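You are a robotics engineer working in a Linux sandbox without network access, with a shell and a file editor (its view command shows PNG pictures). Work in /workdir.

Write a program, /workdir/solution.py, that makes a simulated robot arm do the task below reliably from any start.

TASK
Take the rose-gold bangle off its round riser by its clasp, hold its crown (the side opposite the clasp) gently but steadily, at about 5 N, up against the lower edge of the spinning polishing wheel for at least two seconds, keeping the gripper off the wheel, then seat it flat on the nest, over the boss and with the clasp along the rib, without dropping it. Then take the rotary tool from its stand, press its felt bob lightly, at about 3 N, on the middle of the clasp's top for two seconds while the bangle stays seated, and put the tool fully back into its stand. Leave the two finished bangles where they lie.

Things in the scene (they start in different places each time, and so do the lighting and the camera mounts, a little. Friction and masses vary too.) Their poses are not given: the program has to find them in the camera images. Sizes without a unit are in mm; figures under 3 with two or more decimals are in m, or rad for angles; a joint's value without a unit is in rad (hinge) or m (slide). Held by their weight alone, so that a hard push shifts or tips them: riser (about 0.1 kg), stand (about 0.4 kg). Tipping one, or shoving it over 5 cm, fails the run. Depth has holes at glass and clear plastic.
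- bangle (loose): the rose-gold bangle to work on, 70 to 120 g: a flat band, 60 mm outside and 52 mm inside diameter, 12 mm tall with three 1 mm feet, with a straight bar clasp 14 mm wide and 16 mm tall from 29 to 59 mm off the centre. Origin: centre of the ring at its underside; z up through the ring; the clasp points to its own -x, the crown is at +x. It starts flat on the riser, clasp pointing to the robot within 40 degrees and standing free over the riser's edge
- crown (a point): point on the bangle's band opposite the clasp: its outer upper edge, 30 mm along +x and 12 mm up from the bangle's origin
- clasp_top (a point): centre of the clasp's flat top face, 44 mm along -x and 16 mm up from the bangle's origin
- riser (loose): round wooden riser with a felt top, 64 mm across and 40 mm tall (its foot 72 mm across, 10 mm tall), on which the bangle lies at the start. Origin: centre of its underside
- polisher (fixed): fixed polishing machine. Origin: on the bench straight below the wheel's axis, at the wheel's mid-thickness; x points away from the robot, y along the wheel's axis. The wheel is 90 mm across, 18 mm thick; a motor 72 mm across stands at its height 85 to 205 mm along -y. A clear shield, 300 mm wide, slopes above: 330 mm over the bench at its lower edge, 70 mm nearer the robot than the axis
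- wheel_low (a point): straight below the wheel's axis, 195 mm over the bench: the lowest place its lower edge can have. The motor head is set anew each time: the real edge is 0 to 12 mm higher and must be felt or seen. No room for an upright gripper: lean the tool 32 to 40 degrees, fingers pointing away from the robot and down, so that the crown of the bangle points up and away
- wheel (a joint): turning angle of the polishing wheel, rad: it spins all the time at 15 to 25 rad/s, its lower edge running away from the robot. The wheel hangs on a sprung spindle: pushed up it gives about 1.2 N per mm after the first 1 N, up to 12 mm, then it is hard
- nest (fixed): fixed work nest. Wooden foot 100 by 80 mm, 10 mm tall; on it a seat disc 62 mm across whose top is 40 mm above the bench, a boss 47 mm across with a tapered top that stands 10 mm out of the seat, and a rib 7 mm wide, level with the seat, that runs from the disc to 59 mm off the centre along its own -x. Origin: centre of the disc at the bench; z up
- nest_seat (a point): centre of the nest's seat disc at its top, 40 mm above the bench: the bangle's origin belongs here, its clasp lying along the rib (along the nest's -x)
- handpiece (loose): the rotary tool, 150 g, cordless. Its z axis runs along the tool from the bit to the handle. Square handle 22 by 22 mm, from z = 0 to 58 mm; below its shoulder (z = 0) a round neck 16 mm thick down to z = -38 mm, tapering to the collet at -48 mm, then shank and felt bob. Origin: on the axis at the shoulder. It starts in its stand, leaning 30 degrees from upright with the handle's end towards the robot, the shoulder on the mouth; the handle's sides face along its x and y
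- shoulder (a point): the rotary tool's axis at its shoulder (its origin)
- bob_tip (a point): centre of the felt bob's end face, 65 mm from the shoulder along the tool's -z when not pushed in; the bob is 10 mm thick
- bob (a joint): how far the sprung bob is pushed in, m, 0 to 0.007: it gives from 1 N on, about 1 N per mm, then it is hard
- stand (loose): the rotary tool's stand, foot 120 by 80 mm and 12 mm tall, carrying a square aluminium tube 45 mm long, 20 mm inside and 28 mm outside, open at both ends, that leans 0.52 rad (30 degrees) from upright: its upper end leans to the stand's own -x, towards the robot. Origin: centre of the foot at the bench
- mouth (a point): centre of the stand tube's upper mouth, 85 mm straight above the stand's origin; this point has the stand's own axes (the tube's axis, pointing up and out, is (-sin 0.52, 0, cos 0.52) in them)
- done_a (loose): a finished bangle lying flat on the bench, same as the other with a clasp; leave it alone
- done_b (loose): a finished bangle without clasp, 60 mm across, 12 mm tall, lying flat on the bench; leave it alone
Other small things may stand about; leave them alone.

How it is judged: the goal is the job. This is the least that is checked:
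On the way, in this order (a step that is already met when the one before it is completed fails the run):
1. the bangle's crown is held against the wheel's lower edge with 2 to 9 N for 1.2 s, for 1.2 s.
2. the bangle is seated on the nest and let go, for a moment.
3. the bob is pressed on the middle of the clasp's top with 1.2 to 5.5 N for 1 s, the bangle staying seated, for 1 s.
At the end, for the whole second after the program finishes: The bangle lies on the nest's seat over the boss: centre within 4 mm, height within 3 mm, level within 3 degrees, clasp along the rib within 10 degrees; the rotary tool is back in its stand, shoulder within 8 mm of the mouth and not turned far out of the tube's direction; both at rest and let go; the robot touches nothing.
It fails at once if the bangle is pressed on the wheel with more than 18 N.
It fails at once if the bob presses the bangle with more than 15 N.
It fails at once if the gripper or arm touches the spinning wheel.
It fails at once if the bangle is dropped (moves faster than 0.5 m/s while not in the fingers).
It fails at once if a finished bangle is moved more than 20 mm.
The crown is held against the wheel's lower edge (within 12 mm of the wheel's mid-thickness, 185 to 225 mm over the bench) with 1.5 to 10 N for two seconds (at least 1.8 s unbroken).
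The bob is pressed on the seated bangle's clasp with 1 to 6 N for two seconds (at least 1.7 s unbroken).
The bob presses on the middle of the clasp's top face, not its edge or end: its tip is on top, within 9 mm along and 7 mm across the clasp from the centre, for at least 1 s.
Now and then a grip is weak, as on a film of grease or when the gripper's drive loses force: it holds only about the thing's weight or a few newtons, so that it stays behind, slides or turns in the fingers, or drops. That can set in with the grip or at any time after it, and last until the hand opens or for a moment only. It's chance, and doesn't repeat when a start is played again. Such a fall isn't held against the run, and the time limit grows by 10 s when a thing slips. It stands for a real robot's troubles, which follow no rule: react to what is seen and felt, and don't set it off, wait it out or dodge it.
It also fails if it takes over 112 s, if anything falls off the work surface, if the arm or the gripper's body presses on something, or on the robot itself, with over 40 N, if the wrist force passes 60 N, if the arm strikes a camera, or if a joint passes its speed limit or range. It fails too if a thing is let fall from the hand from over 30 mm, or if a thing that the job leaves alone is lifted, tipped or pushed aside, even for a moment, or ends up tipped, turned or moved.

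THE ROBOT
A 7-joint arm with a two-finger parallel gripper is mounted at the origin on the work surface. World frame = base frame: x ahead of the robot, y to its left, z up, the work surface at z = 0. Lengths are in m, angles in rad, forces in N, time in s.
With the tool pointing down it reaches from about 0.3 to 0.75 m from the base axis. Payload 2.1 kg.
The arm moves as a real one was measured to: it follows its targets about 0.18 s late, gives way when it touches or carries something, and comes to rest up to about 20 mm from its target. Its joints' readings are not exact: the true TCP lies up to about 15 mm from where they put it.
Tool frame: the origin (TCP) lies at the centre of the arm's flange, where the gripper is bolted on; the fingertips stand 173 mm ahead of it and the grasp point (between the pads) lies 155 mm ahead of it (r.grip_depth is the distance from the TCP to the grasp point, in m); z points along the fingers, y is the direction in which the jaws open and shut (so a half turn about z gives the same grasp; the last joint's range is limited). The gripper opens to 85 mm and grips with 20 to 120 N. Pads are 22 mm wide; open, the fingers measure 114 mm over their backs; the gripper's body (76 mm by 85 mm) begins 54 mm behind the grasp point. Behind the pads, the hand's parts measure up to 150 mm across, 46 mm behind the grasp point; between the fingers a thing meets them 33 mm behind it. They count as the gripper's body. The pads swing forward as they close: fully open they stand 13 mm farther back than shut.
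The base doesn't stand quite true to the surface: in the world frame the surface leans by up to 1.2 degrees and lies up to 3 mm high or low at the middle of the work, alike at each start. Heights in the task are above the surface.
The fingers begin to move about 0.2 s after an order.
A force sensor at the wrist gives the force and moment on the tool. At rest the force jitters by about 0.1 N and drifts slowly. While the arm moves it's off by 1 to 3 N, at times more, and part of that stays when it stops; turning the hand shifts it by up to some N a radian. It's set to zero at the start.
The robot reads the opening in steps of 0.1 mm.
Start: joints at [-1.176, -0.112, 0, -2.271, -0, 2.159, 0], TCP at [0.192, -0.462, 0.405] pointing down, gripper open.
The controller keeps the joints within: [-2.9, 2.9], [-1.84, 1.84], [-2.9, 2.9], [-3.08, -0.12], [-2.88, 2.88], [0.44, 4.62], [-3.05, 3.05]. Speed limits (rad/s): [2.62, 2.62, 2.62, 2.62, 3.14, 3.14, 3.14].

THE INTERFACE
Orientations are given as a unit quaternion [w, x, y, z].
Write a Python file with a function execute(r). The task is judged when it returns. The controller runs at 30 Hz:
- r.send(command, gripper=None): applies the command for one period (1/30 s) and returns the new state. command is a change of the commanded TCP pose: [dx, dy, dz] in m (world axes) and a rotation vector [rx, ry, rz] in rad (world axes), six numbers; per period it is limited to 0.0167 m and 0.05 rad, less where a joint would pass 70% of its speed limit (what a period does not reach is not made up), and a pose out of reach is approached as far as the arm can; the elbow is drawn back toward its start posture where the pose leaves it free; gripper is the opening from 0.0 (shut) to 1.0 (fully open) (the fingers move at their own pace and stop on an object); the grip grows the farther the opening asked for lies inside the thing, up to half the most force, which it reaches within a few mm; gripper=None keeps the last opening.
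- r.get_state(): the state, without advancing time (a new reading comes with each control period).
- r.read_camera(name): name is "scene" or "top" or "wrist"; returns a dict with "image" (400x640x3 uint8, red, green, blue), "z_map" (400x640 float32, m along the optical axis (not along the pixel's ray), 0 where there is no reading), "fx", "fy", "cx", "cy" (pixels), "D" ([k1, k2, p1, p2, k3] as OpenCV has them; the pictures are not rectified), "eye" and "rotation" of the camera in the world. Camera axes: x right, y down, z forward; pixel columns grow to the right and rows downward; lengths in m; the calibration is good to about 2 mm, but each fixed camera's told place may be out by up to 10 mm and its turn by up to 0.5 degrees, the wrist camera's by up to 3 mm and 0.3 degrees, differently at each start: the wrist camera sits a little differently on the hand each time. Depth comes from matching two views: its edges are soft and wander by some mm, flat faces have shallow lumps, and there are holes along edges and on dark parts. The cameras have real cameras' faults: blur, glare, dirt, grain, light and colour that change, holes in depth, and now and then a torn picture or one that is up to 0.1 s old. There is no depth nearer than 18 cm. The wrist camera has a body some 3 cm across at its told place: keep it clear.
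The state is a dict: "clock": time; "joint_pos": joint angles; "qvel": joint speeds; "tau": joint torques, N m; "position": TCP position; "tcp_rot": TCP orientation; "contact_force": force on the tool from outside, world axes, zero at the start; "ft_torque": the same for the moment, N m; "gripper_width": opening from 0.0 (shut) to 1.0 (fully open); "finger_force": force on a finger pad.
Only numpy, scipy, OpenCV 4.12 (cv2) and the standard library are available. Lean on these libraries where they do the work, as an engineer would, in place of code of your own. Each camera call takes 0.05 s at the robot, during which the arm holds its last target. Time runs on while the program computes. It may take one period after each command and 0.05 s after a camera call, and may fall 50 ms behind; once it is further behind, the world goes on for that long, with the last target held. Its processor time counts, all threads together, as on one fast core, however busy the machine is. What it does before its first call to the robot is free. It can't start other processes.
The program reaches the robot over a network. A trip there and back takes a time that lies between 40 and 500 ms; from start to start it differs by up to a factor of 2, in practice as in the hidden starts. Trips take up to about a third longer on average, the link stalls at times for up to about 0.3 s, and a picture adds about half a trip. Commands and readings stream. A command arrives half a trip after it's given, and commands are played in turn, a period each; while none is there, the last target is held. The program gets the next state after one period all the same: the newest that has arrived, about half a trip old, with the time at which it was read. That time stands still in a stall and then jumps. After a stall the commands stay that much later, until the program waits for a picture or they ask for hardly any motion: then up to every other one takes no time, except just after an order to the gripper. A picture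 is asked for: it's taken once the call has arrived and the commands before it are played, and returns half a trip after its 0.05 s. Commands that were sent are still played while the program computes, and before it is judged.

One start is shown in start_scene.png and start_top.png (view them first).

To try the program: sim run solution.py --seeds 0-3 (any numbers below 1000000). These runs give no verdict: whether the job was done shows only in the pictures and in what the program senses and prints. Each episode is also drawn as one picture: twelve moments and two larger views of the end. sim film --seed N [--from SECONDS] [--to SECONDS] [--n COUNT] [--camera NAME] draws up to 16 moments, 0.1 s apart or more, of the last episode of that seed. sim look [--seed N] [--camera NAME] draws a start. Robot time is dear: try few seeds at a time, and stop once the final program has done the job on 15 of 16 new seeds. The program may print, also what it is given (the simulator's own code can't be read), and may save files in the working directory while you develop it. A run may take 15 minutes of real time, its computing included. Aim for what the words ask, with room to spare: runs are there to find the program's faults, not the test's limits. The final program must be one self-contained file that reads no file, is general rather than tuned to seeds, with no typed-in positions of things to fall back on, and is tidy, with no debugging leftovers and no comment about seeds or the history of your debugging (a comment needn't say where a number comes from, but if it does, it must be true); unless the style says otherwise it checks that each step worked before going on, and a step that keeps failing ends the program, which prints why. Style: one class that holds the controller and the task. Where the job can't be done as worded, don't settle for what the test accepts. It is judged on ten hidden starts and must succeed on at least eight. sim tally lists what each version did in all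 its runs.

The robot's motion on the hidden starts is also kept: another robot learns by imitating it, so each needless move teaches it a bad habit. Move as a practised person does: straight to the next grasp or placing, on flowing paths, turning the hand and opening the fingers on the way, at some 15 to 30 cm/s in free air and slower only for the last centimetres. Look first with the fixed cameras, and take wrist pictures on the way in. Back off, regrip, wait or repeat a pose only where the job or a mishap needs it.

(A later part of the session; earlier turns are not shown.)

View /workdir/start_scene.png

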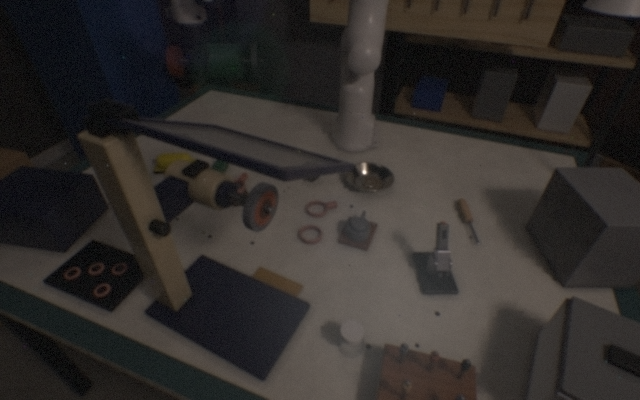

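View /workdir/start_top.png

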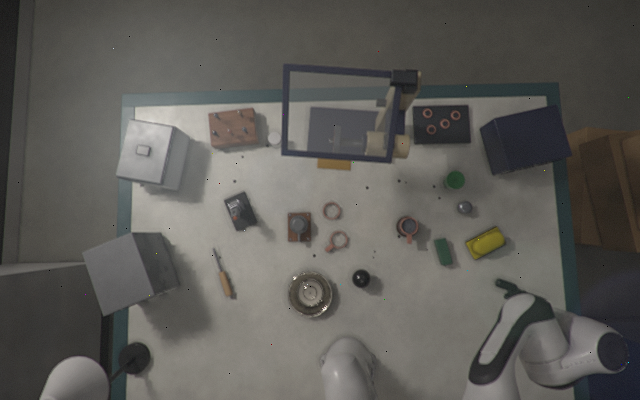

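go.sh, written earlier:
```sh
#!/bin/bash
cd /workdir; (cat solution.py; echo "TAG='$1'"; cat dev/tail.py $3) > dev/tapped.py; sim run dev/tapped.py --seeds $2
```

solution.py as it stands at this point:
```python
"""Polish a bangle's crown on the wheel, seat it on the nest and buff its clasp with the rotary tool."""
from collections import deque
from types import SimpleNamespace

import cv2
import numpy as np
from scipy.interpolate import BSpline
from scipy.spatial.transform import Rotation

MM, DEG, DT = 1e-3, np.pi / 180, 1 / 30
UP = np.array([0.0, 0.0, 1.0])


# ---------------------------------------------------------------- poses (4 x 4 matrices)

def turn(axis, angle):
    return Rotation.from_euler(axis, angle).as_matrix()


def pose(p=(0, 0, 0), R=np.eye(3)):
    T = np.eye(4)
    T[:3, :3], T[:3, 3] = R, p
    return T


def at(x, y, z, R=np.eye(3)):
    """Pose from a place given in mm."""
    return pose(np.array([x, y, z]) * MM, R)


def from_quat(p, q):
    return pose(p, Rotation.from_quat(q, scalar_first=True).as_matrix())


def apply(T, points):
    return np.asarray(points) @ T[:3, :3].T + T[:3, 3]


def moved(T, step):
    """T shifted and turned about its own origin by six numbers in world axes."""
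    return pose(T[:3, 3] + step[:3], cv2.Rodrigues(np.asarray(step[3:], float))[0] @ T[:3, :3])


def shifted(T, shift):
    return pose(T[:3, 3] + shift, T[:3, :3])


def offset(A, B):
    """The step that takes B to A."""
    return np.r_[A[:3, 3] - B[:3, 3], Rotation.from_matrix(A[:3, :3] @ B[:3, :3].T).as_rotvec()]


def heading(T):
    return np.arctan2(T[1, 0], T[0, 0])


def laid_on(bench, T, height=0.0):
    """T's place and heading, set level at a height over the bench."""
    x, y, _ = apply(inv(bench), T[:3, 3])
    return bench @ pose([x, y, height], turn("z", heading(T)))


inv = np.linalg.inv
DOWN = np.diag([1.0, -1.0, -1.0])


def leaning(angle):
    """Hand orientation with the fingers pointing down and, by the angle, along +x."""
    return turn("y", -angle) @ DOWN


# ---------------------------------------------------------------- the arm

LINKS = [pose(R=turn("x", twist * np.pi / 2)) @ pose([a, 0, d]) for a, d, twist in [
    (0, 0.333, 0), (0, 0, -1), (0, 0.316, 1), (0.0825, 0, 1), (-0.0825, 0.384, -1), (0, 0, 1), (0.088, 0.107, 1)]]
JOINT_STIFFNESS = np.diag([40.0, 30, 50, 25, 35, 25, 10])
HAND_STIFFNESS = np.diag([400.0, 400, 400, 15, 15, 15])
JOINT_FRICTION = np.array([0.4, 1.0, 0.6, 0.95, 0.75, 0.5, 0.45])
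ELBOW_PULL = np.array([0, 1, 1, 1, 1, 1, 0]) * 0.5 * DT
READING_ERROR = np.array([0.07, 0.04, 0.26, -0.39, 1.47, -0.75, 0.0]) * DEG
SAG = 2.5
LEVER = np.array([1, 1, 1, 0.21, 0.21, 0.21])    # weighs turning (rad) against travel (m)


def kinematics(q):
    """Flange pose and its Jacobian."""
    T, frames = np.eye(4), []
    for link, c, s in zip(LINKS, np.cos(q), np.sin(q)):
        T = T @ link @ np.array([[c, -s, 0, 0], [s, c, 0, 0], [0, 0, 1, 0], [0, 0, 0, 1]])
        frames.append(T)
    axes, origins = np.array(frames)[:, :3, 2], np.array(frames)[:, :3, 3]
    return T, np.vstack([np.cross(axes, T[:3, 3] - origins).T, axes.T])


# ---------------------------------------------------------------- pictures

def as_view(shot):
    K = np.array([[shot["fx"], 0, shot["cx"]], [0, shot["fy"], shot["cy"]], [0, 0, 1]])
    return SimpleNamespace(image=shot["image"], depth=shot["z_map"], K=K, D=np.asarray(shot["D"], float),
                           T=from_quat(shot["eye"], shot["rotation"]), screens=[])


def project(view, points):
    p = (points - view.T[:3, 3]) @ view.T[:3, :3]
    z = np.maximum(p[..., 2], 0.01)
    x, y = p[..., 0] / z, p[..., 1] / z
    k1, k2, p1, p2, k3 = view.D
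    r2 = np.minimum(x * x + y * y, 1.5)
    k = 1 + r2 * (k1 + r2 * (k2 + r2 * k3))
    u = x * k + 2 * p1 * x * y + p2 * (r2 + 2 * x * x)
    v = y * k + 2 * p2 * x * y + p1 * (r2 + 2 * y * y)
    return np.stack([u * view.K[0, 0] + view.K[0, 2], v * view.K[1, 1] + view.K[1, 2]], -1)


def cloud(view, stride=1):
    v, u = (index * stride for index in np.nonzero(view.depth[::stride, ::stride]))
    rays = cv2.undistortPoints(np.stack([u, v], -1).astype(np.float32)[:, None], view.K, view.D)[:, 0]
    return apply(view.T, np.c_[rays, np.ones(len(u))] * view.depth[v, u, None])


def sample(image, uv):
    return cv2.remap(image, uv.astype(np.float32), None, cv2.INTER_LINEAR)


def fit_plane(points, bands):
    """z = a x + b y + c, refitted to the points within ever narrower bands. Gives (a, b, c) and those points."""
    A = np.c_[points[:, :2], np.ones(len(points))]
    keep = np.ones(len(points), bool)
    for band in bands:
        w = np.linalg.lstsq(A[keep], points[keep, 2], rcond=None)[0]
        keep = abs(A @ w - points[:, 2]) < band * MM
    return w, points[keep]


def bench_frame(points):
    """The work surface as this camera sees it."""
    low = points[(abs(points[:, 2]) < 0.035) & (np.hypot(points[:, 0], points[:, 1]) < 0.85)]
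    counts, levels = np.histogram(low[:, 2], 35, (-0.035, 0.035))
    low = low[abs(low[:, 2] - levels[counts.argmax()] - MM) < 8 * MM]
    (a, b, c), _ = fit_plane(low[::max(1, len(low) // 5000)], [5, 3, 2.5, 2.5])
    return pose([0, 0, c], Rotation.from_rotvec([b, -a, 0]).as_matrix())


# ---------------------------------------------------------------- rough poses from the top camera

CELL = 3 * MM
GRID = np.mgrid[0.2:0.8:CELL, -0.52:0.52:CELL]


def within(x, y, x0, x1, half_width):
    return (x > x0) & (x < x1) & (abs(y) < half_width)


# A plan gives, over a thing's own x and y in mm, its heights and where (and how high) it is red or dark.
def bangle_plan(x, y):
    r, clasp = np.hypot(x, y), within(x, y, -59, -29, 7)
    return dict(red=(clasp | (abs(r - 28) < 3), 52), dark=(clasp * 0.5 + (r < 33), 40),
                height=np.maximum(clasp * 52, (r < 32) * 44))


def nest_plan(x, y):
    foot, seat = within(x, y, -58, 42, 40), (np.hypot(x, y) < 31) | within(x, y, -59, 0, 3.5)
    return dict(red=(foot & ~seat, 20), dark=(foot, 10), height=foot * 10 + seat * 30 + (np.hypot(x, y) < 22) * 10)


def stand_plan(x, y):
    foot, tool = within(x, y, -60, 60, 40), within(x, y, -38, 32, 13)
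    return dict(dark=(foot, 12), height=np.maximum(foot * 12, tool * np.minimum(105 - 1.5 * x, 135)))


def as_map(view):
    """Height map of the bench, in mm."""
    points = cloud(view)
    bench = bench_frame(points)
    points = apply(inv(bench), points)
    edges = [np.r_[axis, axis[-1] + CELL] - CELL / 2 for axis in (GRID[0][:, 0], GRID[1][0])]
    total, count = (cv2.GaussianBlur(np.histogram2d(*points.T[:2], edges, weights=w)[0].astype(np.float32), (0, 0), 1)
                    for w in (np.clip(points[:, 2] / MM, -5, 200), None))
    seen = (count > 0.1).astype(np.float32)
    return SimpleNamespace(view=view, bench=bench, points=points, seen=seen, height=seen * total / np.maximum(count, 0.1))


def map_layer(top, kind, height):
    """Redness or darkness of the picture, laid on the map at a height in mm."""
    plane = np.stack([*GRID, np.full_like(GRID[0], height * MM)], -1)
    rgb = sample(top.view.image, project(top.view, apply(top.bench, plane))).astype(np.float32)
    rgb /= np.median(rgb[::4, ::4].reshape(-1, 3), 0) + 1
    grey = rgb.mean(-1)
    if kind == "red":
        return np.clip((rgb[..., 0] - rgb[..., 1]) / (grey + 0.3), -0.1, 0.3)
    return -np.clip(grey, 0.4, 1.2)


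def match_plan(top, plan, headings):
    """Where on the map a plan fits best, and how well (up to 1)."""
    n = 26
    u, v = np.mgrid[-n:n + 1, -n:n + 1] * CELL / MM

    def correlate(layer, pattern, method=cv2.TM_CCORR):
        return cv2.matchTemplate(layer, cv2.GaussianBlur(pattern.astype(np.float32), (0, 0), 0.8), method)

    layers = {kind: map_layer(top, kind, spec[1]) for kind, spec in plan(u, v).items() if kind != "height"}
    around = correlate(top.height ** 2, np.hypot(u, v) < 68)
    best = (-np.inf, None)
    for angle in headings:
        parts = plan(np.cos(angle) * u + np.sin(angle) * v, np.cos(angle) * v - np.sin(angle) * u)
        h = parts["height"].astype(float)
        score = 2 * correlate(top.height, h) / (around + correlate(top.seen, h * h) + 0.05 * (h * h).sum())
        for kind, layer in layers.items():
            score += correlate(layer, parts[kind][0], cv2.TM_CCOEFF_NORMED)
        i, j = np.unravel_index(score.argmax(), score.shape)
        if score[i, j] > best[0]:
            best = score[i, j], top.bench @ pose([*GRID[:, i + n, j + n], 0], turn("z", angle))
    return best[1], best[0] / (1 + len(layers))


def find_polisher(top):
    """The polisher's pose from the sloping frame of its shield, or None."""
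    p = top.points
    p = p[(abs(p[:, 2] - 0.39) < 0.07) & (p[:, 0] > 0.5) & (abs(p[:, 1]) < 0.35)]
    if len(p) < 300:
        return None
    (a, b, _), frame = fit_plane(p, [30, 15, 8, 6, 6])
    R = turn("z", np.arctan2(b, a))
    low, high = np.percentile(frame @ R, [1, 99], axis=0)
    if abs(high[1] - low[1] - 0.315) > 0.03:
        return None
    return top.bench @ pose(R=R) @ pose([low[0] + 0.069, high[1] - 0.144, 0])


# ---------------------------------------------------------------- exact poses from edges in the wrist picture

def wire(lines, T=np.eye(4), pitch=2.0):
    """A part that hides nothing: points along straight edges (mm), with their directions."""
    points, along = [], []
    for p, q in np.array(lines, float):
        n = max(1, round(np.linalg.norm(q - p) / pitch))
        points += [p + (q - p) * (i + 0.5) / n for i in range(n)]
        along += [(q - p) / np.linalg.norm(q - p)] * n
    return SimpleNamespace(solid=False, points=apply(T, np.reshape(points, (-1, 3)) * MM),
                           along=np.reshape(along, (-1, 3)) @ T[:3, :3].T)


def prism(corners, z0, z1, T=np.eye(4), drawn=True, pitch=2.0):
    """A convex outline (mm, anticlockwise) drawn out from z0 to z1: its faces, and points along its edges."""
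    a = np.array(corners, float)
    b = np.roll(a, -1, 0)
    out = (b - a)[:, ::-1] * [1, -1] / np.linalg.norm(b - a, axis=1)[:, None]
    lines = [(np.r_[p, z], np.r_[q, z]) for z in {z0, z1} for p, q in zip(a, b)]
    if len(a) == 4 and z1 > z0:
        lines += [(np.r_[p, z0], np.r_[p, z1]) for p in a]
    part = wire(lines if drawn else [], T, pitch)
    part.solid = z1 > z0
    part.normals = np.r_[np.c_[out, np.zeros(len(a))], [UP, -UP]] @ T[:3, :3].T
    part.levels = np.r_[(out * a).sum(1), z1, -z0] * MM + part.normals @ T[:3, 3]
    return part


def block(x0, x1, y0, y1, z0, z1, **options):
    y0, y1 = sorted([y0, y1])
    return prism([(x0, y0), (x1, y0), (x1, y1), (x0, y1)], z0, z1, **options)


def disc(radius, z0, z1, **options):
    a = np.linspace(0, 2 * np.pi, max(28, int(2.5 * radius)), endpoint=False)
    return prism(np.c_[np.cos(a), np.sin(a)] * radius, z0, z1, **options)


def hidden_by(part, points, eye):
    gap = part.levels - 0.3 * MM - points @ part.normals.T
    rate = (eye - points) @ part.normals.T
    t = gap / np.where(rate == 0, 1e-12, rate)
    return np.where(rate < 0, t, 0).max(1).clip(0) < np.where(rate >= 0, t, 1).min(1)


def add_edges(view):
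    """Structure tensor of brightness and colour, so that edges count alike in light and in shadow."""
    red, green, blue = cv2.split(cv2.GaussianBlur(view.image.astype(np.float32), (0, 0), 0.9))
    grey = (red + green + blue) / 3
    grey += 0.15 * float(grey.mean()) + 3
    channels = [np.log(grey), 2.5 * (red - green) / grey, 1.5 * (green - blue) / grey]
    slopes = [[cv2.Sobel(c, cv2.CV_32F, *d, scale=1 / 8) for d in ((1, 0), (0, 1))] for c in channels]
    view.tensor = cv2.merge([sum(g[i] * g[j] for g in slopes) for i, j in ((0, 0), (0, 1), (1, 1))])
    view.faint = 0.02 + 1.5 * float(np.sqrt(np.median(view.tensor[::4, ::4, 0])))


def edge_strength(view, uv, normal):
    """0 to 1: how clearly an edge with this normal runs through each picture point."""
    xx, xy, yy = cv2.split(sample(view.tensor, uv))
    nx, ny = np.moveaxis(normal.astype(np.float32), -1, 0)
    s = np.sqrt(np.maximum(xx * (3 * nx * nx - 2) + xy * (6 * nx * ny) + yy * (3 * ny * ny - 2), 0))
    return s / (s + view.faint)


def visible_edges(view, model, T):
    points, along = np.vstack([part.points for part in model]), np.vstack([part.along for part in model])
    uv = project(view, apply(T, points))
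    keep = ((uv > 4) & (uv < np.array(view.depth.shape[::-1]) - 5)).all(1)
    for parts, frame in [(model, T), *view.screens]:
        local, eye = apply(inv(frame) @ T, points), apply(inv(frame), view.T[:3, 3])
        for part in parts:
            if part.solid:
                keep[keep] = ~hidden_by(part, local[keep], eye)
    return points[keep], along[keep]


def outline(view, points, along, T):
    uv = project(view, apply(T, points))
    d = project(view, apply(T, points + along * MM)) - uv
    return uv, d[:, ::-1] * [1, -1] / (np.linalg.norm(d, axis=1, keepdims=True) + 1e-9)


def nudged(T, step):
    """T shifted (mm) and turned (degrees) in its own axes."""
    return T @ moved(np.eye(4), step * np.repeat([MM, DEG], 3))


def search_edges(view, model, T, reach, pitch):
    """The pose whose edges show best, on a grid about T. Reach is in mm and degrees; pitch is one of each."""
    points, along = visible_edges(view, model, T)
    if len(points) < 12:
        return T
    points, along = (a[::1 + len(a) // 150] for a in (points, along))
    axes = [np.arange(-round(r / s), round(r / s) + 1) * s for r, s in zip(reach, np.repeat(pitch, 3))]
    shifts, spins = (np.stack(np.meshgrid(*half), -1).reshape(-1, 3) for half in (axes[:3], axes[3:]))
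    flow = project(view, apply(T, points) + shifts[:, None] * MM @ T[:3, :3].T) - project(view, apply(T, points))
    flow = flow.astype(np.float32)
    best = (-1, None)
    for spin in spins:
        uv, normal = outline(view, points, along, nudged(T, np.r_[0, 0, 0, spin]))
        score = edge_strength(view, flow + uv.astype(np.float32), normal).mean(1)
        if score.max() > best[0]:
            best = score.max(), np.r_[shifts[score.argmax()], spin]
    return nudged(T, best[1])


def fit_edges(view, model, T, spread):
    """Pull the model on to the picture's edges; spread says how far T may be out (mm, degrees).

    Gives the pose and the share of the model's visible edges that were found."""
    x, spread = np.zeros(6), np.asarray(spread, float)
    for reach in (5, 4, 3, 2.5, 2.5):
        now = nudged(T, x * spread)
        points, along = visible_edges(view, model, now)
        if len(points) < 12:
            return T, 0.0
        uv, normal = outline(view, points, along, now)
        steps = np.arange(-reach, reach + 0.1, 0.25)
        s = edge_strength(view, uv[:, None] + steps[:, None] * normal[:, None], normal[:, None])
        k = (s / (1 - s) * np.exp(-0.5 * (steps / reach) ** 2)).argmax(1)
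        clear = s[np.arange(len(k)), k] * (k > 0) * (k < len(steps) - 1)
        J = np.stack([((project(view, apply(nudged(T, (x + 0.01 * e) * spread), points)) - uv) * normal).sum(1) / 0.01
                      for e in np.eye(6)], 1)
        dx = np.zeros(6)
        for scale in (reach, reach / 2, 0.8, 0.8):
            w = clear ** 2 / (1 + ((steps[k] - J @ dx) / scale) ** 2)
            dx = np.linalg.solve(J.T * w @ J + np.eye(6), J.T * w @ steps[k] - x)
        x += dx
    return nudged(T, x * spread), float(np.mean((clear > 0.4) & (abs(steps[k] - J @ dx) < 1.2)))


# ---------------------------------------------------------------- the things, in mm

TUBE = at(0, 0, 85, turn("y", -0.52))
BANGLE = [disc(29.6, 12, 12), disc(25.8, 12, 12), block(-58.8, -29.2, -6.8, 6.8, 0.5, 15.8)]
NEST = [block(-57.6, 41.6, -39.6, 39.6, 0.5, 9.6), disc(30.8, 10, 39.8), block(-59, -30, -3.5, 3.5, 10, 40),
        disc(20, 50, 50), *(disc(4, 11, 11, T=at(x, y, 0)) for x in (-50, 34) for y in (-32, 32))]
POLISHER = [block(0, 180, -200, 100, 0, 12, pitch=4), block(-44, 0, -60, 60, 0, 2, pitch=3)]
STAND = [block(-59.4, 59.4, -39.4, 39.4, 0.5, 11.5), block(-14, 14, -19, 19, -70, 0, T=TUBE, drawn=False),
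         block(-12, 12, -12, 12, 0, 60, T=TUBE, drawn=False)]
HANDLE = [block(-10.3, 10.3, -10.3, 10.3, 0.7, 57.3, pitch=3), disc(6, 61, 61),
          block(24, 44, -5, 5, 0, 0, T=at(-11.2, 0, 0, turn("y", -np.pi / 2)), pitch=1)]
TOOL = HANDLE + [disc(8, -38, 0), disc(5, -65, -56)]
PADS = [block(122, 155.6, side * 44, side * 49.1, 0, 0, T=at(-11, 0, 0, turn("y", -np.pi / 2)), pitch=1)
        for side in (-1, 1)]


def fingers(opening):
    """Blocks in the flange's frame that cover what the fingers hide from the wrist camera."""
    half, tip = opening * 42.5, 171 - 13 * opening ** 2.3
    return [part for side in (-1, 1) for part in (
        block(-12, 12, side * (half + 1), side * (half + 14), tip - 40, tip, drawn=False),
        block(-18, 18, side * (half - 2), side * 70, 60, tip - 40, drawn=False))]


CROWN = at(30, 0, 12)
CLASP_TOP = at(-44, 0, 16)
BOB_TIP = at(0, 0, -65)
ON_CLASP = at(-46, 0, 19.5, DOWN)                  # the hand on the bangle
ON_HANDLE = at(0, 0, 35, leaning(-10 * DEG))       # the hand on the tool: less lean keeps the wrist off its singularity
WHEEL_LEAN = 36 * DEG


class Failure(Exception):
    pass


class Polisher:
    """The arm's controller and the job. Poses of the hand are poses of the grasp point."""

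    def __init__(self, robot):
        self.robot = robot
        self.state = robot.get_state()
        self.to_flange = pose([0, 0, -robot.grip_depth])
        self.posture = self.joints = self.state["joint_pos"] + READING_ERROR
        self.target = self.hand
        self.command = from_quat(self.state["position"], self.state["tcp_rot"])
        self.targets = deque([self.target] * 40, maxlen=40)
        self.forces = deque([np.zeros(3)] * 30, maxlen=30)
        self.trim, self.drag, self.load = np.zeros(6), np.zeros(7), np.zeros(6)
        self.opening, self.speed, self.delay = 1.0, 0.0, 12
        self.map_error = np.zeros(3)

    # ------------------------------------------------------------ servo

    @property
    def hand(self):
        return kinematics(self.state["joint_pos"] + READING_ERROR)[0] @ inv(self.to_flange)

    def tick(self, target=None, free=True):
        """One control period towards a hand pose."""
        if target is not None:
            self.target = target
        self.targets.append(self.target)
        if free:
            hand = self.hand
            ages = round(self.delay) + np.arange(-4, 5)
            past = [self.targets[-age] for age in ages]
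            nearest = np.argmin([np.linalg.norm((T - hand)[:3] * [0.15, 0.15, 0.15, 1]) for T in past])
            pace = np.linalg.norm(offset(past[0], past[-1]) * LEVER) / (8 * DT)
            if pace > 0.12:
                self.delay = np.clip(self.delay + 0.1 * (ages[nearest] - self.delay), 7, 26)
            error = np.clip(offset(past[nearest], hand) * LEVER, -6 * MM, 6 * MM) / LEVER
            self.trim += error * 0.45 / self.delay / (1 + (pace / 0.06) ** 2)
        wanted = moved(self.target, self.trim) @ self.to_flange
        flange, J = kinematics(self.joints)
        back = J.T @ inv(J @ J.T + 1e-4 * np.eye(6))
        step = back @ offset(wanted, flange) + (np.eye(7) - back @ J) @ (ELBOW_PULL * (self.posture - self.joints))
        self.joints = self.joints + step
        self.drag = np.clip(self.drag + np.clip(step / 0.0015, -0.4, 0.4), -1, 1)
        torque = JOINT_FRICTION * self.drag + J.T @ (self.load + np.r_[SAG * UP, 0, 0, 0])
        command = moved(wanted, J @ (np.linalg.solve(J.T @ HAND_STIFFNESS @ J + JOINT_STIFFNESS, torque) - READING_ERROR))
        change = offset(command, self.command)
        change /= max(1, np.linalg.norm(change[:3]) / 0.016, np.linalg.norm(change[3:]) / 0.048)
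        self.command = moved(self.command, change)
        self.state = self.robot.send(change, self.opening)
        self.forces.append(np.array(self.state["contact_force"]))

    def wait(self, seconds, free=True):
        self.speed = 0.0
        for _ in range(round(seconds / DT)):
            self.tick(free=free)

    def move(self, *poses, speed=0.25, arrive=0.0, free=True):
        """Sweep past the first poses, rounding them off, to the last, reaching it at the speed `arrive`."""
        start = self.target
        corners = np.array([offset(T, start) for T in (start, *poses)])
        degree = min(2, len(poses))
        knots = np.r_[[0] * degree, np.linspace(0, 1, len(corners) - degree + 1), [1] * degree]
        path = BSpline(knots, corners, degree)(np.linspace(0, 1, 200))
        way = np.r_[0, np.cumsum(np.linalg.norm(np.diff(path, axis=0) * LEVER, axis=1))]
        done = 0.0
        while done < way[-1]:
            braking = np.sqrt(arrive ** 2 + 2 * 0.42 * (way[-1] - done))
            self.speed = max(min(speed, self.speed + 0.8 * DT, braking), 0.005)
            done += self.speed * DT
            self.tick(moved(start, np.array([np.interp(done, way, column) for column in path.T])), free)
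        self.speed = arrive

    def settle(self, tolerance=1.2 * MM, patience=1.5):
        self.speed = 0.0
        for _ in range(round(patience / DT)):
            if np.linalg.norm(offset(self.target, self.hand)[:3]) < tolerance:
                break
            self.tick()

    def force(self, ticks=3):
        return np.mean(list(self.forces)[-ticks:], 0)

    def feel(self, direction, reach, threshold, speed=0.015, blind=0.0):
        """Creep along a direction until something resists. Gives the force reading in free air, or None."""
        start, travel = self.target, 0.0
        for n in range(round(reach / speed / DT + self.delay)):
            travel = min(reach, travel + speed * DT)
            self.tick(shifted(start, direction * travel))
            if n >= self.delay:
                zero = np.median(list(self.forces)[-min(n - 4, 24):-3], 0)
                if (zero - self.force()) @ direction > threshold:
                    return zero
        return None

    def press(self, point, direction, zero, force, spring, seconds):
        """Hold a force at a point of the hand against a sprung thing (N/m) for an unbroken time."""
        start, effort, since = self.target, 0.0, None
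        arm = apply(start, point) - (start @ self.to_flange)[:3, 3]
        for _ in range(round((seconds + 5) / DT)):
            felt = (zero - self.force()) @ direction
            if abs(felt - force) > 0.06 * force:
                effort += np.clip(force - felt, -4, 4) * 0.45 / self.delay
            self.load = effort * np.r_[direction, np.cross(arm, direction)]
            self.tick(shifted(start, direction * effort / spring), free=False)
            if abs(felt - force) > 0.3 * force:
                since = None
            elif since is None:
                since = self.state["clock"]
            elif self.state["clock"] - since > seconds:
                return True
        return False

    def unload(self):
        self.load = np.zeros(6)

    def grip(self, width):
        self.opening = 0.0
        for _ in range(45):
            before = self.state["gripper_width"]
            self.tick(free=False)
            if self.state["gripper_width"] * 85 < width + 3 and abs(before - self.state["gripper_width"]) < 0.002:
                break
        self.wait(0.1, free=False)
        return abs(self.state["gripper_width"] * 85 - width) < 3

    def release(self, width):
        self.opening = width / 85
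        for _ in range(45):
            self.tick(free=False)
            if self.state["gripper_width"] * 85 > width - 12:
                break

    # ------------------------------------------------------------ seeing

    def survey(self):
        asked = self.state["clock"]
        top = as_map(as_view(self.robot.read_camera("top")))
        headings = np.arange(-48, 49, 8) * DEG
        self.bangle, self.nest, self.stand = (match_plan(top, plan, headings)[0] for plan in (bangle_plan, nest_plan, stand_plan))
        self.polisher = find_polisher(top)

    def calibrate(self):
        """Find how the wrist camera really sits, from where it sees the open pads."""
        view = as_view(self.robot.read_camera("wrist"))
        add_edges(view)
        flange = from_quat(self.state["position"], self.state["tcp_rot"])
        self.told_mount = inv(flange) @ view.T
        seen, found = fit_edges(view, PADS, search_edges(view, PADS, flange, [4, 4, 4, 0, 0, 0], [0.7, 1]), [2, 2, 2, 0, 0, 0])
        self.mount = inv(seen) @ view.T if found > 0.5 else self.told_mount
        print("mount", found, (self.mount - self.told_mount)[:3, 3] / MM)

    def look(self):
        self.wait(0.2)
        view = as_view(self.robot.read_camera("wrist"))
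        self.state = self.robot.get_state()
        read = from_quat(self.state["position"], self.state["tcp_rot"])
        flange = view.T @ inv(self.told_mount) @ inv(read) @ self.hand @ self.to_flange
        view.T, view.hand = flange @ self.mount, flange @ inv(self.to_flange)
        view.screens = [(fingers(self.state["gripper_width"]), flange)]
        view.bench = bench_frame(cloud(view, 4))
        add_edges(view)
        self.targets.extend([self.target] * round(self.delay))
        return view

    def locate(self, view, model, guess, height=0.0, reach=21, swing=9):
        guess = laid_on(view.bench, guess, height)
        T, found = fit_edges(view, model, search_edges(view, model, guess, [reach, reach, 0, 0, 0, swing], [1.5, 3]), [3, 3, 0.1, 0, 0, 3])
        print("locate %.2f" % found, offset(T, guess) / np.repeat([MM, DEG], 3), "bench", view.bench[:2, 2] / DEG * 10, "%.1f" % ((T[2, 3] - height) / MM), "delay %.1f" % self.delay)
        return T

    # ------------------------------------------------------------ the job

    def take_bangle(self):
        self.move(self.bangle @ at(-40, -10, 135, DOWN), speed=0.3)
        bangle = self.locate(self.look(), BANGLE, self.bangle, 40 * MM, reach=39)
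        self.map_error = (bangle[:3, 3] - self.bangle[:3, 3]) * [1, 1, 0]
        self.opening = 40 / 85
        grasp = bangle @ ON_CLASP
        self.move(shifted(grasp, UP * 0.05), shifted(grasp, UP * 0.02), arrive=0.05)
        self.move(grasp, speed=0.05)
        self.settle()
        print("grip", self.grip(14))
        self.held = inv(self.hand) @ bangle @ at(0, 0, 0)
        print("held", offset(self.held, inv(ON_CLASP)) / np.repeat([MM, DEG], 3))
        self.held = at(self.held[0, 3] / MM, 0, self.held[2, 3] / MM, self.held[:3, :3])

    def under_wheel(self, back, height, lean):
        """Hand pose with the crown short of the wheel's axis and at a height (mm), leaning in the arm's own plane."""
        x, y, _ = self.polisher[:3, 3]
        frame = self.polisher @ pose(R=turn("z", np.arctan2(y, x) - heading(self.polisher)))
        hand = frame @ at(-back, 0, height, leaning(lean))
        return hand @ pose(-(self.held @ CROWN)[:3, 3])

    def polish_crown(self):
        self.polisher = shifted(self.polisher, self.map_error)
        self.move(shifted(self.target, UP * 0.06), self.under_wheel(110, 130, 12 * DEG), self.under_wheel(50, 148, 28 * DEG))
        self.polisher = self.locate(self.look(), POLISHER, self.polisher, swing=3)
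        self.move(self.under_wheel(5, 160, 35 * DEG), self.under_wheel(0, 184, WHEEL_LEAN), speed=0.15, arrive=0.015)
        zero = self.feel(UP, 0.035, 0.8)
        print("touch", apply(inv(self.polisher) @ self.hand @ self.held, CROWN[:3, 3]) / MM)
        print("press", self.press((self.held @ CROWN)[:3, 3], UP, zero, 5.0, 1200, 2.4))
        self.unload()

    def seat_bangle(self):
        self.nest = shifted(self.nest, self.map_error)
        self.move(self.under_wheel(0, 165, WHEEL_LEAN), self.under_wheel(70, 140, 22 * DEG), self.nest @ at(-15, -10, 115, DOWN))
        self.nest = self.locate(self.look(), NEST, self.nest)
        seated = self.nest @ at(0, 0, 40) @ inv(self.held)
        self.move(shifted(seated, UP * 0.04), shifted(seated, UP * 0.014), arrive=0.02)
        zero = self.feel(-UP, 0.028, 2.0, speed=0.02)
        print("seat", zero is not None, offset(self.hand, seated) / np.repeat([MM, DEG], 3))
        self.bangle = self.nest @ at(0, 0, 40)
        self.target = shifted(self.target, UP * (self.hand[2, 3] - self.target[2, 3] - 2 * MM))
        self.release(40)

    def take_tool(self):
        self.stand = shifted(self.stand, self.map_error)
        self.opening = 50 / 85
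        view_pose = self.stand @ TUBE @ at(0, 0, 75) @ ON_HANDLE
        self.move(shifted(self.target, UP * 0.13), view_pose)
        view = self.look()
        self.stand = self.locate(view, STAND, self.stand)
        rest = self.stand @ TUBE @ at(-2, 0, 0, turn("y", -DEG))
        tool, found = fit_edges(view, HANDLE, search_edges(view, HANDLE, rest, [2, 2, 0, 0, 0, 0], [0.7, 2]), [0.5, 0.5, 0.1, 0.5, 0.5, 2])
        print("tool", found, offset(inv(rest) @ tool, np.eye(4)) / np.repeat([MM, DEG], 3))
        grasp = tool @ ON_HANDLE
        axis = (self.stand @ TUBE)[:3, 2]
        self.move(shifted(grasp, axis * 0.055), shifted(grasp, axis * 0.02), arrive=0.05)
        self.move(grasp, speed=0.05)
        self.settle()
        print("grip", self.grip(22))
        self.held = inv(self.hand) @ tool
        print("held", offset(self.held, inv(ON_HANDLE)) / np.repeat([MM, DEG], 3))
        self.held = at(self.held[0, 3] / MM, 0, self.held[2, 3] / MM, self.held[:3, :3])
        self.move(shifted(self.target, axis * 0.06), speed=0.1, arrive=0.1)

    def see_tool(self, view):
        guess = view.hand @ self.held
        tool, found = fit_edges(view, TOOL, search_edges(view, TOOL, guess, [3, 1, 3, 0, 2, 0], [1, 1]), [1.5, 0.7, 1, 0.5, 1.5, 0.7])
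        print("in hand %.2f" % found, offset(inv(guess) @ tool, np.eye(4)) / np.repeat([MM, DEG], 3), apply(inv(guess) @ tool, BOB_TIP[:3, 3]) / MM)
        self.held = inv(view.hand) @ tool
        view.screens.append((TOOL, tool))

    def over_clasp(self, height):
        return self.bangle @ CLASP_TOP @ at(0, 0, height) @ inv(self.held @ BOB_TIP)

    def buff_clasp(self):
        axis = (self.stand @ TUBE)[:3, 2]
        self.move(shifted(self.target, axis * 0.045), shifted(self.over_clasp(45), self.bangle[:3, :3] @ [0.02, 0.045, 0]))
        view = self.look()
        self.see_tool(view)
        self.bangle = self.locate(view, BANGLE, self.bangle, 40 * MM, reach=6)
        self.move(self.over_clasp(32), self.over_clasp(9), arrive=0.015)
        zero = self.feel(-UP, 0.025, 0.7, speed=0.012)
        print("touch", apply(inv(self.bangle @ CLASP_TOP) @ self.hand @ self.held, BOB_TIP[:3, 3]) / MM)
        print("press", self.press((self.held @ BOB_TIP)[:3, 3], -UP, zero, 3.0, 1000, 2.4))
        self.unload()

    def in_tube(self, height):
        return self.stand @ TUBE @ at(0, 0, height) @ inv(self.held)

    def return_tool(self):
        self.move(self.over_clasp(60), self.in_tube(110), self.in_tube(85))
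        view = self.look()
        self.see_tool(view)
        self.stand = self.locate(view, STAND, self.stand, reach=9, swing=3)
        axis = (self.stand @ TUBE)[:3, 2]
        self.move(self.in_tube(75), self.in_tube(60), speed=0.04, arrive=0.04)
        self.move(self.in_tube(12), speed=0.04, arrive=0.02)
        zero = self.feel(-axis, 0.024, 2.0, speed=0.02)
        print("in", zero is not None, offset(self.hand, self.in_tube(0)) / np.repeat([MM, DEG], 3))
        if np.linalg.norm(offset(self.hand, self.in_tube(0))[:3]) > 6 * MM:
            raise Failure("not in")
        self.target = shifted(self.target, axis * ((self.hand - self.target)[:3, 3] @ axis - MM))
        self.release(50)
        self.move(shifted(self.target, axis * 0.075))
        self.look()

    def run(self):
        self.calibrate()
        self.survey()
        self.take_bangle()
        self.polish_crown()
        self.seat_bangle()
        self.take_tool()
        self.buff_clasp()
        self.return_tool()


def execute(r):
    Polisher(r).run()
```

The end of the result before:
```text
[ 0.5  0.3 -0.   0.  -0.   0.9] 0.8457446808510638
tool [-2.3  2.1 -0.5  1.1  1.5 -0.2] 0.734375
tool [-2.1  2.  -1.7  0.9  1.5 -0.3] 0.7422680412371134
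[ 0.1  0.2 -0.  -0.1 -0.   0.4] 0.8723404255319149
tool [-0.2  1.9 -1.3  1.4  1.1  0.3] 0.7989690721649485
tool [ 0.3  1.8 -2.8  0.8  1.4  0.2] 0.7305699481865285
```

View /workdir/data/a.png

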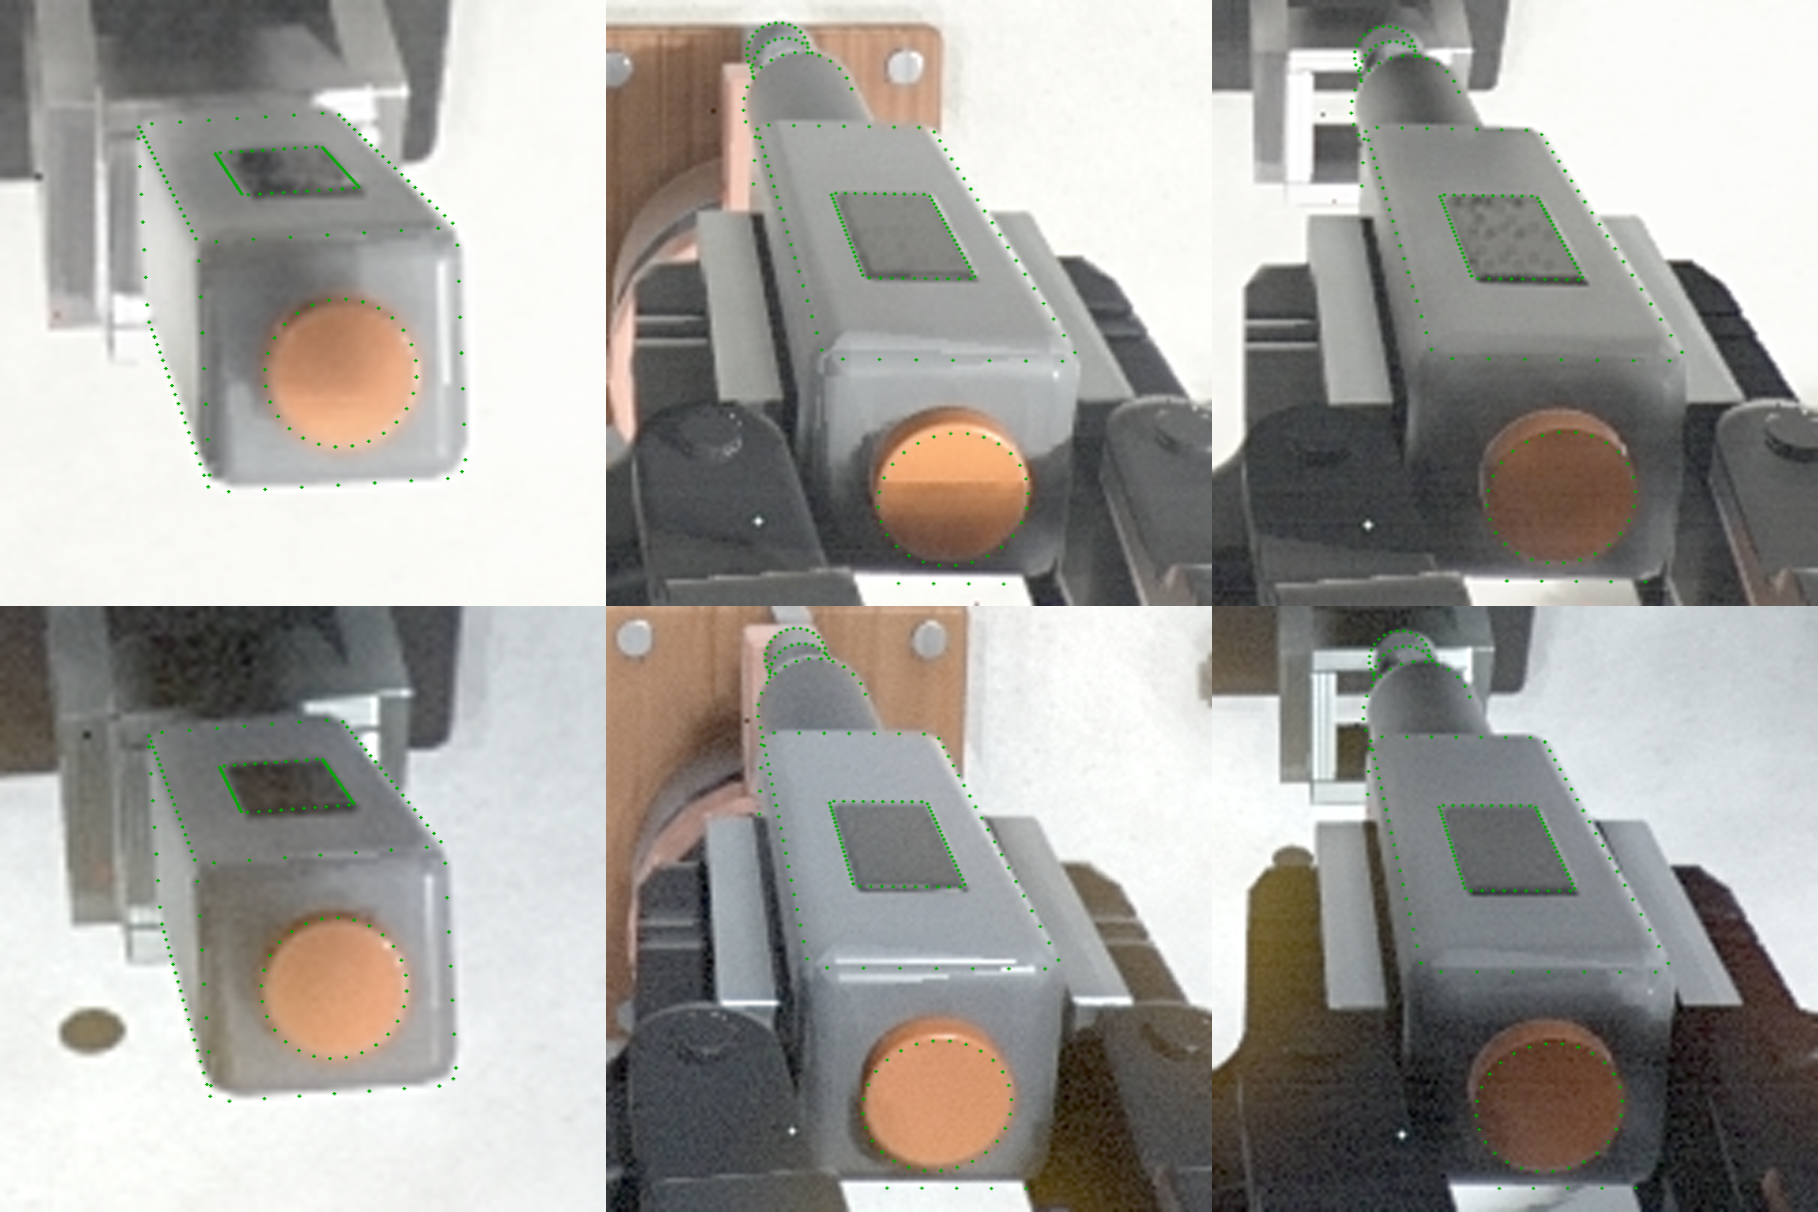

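```bash
cd /workdir; python3 - <<'E'
s=open('solution.py').read()
s=s.replace("disc(6, 61, 61)","disc(6, 58, 60.5)")
s=s.replace('''        self.held = at(self.held[0, 3] / MM, 0, self.held[2, 3] / MM, self.held[:3, :3])''','''        self.held = between_pads(self.held)''')
s=s.replace('''# ---------------------------------------------------------------- the arm
''','''def between_pads(T):
    """A thing's pose in the hand, once the closing jaws have centred and squared it."""
    return pose(T[:3, 3] * [1, 0, 1], turn("y", np.arctan2(-T[2, 0], T[0, 0])) @ DOWN)


# ---------------------------------------------------------------- the arm
''')
open('solution.py','w').write(s)
E
time dev/go.sh b 2-7
```

```text
seed 2: ran (38.78 s, 0.71 s of it while the program computed)
  peaks (forces smoothed over 0.04 s; joint_speed as a share of its limit): {'wrist_N': 9.07, 'joint_speed': 0.36}
  printed:
    mount 0.9358974358974359 [-2.4  0.2  0.5]
    locate 0.83 [-8.9 -2.9 -0.1  0.   0.  -2.6] bench [-3.4 -4.3] 0.3 delay 14.6
    grip True
    held [-2.5 -0.7  1.   0.2 -0.3 -0.1]
    locate 0.75 [ 3.   1.6  0.   0.   0.  -0.5] bench [-3.4 -4.7] 2.6 delay 17.4
    touch [  0.4   1.2 204. ]
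    press True
    locate 0.77 [ 2.4  4.   0.   0.   0.  -0.3] bench [-3.5 -4.5] 2.8 delay 15.1
    seat True [-0.9 -0.5 -0.3  0.2 -0.1 -0.2]
    locate 0.89 [ 0.1  3.   0.  -0.  -0.   0.8] bench [-2.3 -4.9] 3.7 delay 17.5
    tool 0.8543689320388349 [-0.3 -0.1 -0.  -0.1  0.3  0.3]
    grip True
    held [-0.9  0.6  0.6 -0.1  0.  -0.1]
    in hand 0.76 [ 0.5  0.2 -0.3 -0.2  0.7  0.5] [ -0.3  -0.  -65.3]
    locate 0.86 [ 1.3  1.3  0.   0.   0.  -0.3] bench [-2.9 -4.6] 2.6 delay 16.8
    touch [-1.5 -0.9  4.8]
    press True
    in hand 0.77 [ 0.3  0.1 -1.  -0.1  0.1  0. ] [  0.2  -0.  -66. ]
    locate 0.88 [-4.7 -2.2 -0.  -0.  -0.   0. ] bench [-2.4 -5. ] 3.8 delay 20.9
    in False [  4.2   2.1 -10.5  -0.1   0.2   0. ]
    Traceback (most recent call last):
      File "/workdir/dev/tapped.py", line 717, in execute
        try: t.job.run()
             ~~~~~~~~~^^
      File "/workdir/dev/tapped.py", line 689, in run
        self.return_tool()
        ~~~~~~~~~~~~~~~~^^
      File "/workdir/dev/tapped.py", line 675, in return_tool
        raise Failure("not in")
    program.Failure: not in
    log b_2361
seed 3: ran (41.65 s, 0.92 s of it while the program computed)
  peaks (forces smoothed over 0.04 s; joint_speed as a share of its limit): {'wrist_N': 8.26, 'joint_speed': 0.32}
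  printed:
    mount 0.9294871794871795 [ 0.2 -0.1  2. ]
    locate 0.86 [ 1.8  4.1  0.   0.   0.  -2.6] bench [-4.2 -1.8] -0.1 delay 18.2
    grip True
    held [-2.  -1.1  1.1  0.2 -0.3 -0.1]
    locate 0.83 [-1.6  1.9  0.1  0.   0.  -0.3] bench [-4.1 -1.6] 2.5 delay 18.1
    touch [  0.7   1.4 198. ]
    press True
    locate 0.80 [-1.   3.1  0.  -0.  -0.   0.3] bench [-3.3 -1.5] 2.4 delay 22.7
    seat True [ 1.9 -0.8 -0.1  0.1 -0.3 -0.2]
    locate 0.72 [ 1.6  3.2  0.   0.   0.  -0.3] bench [-4.1 -2.2] 3.6 delay 18.5
    tool 0.8543689320388349 [-0.6  0.9 -0.   0.2  0.3  1.5]
    grip True
    held [-0.8  0.5  1.4 -0.1  0.  -0. ]
    in hand 0.80 [0.1 0.2 1.  0.  0.5 0.3] [ -0.5   0.3 -64. ]
    locate 0.86 [ 1.8 -0.4  0.  -0.  -0.   0.1] bench [-2.9 -1.9] 2.4 delay 17.6
    touch [-1.4 -0.3  4.6]
    press True
    in hand 0.76 [ 0.  -0.  -0.  -0.3  0.2  0.4] [ -0.2  -0.3 -65. ]
    locate 0.83 [-0.6  1.1 -0.  -0.  -0.   1.2] bench [-4.1 -2.3] 3.7 delay 18.5
    in True [0.1 0.4 0.3 0.1 0.  0.1]
    log b_4925
seed 4: ran (41.21 s, 0.69 s of it while the program computed)
  peaks (forces smoothed over 0.04 s; joint_speed as a share of its limit): {'wrist_N': 6.54, 'joint_speed': 0.45}
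  printed:
    mount 0.9166666666666666 [ 0.7 -0.1 -1.3]
    locate 0.83 [ 8.3 -3.5  0.   0.   0.  -5.9] bench [-4.5 -2.8] -0.5 delay 17.7
    grip True
    held [-2.  -1.2  0.9  0.2 -0.3  0. ]
    locate 0.89 [ 1.5  3.9  0.1  0.   0.  -0.3] bench [-4.3 -1.6] 2.6 delay 17.2
    touch [ -0.3   1.  204.8]
    press True
    locate 0.80 [-1.   2.5  0.  -0.  -0.   0.2] bench [-4.5 -2.6] 2.0 delay 16.3
    seat True [-1.  -1.3 -0.2 -0.  -0.1 -0. ]
    locate 0.88 [-3.7  2.6 -0.1 -0.  -0.   1.3] bench [-4.3 -2.9] 2.9 delay 16.2
    tool 0.7902439024390244 [ 0.5 -0.1 -0.  -0.3  0.3  0.7]
    grip True
    held [-1.7  0.1  1.  -0.  -0.1  0.2]
    in hand 0.74 [-0.1  0.1  0.6 -0.1  0.6  0.6] [ -0.7   0.1 -64.4]
    locate 0.78 [ 1.5  0.3  0.  -0.  -0.   0.5] bench [-4.  -3.2] 1.9 delay 17.2
    touch [-1.5 -0.3 -0.3]
    press True
    in hand 0.72 [-0.  -0.  -0.8 -0.3  0.6 -0. ] [ -0.6  -0.4 -65.8]
    locate 0.88 [-2.4 -1.7 -0.1  0.   0.  -0.1] bench [-4.4 -3.1] 2.9 delay 15.6
    in True [ 1.8  0.9 -0.1  0.1 -0.1  0. ]
    log b_9338
seed 5: ran (42.48 s, 0.65 s of it while the program computed)
  peaks (forces smoothed over 0.04 s; joint_speed as a share of its limit): {'wrist_N': 6.21, 'joint_speed': 0.36}
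  printed:
    mount 0.9358974358974359 [ 1.7  0.4 -0.8]
    locate 0.83 [ 3.5 -3.6 -0.1  0.   0.  -2.3] bench [-2.7 -3.3] 0.9 delay 18.0
    grip True
    held [-2.5 -0.2  1.1  0.  -0.4  0.1]
    locate 0.89 [ 1.1  3.9  0.  -0.  -0.   1.5] bench [-3.2 -3.9] 3.5 delay 17.5
    touch [  0.5   1.7 197.4]
    press True
    locate 0.77 [-4.1  4.6 -0.1  0.   0.  -3.7] bench [-2.7 -3.4] 3.7 delay 18.8
    seat True [-0.5 -1.4 -0.   0.1 -0.2 -0.1]
    locate 0.83 [-7.4  5.1 -0.1 -0.  -0.   5.6] bench [-2.8 -4. ] 4.6 delay 16.8
    tool 0.8300970873786407 [ 0.2 -0.  -0.  -0.1 -0.1  0.7]
    grip True
    held [-1.4  0.1  0.9 -0.1 -0.   0.2]
    in hand 0.76 [ 0.5  0.4 -1.5 -0.2  1.   0.2] [ -0.7   0.2 -66.5]
    locate 0.83 [ 1.5  0.2  0.   0.   0.  -0.3] bench [-2.7 -3.4] 4.1 delay 17.5
    touch [-1.5 -0.  -2.4]
    press True
    in hand 0.73 [-0.1 -0.1 -0.5 -0.1 -0.   0. ] [ -0.   -0.3 -65.5]
    locate 0.76 [-0.8 -0.5 -0.1  0.   0.  -0. ] bench [-2.6 -4.1] 4.6 delay 18.6
    in True [ 1.9  0.9 -2.1  0.  -0.1  0.2]
    log b_9542
seed 6: ran (40.53 s, 0.42 s of it while the program computed)
  peaks (forces smoothed over 0.04 s; joint_speed as a share of its limit): {'wrist_N': 6.05, 'joint_speed': 0.35}
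  printed:
    mount 0.9487179487179487 [0.1 0.8 3.1]
    locate 0.87 [ 0.3  0.2 -0.   0.   0.  -5.4] bench [-3.5 -1.9] 0.4 delay 19.4
    grip True
    held [-2.1 -0.3  1.2  0.1 -0.3 -0. ]
    locate 0.75 [ 4.5  2.3  0.1 -0.  -0.   0.4] bench [-4.2 -1.7] 3.0 delay 14.9
    touch [  0.1   0.5 208.5]
    press True
    locate 0.80 [ 2.7  5.4 -0.  -0.  -0.   0.5] bench [-2.9 -1.8] 2.8 delay 19.9
    seat True [-2.2  0.5 -0.1 -0.  -0.1  0. ]
    locate 0.84 [ 3.7  2.3 -0.   0.   0.  -0.4] bench [-4.3 -2.9] 3.9 delay 18.2
    tool 0.8048780487804879 [ 0.3  0.2 -0.  -0.2  0.1  0.5]
    grip True
    held [-0.7 -0.3  0.6 -0.1  0.1  0. ]
    in hand 0.78 [ 0.4  0.1 -1.1 -0.2  1.   0.4] [ -0.8  -0.1 -66.1]
    locate 0.88 [ 1.3  1.9  0.  -0.  -0.   0.4] bench [-3.1 -2.3] 3.2 delay 15.4
    touch [-1.3 -0.9  4. ]
    press True
    in hand 0.72 [ 0.1  0.  -0.4 -0.3  0.1  0.3] [ -0.   -0.3 -65.4]
    locate 0.88 [ 0.3  0.2 -0.   0.   0.  -0.1] bench [-4.4 -3. ] 4.0 delay 16.4
    in True [ 1.3  0.7 -0.9 -0.  -0.1  0.2]
    log b_4916
seed 7: ran (38.72 s, 0.44 s of it while the program computed)
  peaks (forces smoothed over 0.04 s; joint_speed as a share of its limit): {'wrist_N': 6.11, 'joint_speed': 0.36}
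  printed:
    mount 0.9423076923076923 [ 0.  -1.   1.4]
    locate 0.84 [ 1.  -0.6 -0.   0.1  0.  -7.5] bench [-5.1 -3.6] 1.0 delay 17.0
    grip True
    held [-1.9 -1.1  1.   0.2 -0.3 -0.1]
    locate 0.75 [ 3.5  3.1  0.1 -0.  -0.   0. ] bench [-5.  -2.7] 3.8 delay 14.0
    touch [  0.3   0.8 205.6]
    press True
    locate 0.83 [ 0.6  5.9  0.  -0.  -0.   1.1] bench [-4.5 -4. ] 3.0 delay 20.3
    seat True [-0.7 -1.6  4.9  0.  -0.2 -0.1]
    locate 0.90 [ 2.6  5.   0.   0.   0.  -1.9] bench [-4.7 -3.9] 4.6 delay 14.6
    tool 0.8585365853658536 [-0.2  0.3 -0.  -0.   0.3  1.5]
    grip True
    held [-0.9  0.4  1.2 -0.  -0.  -0.1]
    in hand 0.78 [ 0.4  0.2 -1.1 -0.3  0.7  0.5] [ -0.4  -0.1 -66.1]
    locate 0.78 [ 1.9  0.3  0.  -0.  -0.   0.2] bench [-4.1 -4.7] 3.2 delay 15.4
    touch [-1.   0.5 -2.1]
    press True
    in hand 0.80 [ 0.3  0.1 -1.3 -0.2  0.   0.2] [  0.3  -0.1 -66.3]
    locate 0.89 [-0.1  0.  -0.   0.   0.  -0. ] bench [-4.8 -3.9] 4.7 delay 14.2
    in True [ 1.9  1.3 -2.1  0.1 -0.  -0. ]
    log b_3328
seed 2 drawn, picture: /workdir/pics/film_19_2.png
seed 3 drawn, picture: /workdir/pics/film_19_3.png
seed 4 drawn, picture: /workdir/pics/film_19_4.png
seed 5 drawn, picture: /workdir/pics/film_19_5.png
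seed 6 drawn, picture: /workdir/pics/film_19_6.png
seed 7 drawn, picture: /workdir/pics/film_19_7.png
6 run

real	2m55.402s
user	0m0.038s
sys	0m0.014s
```

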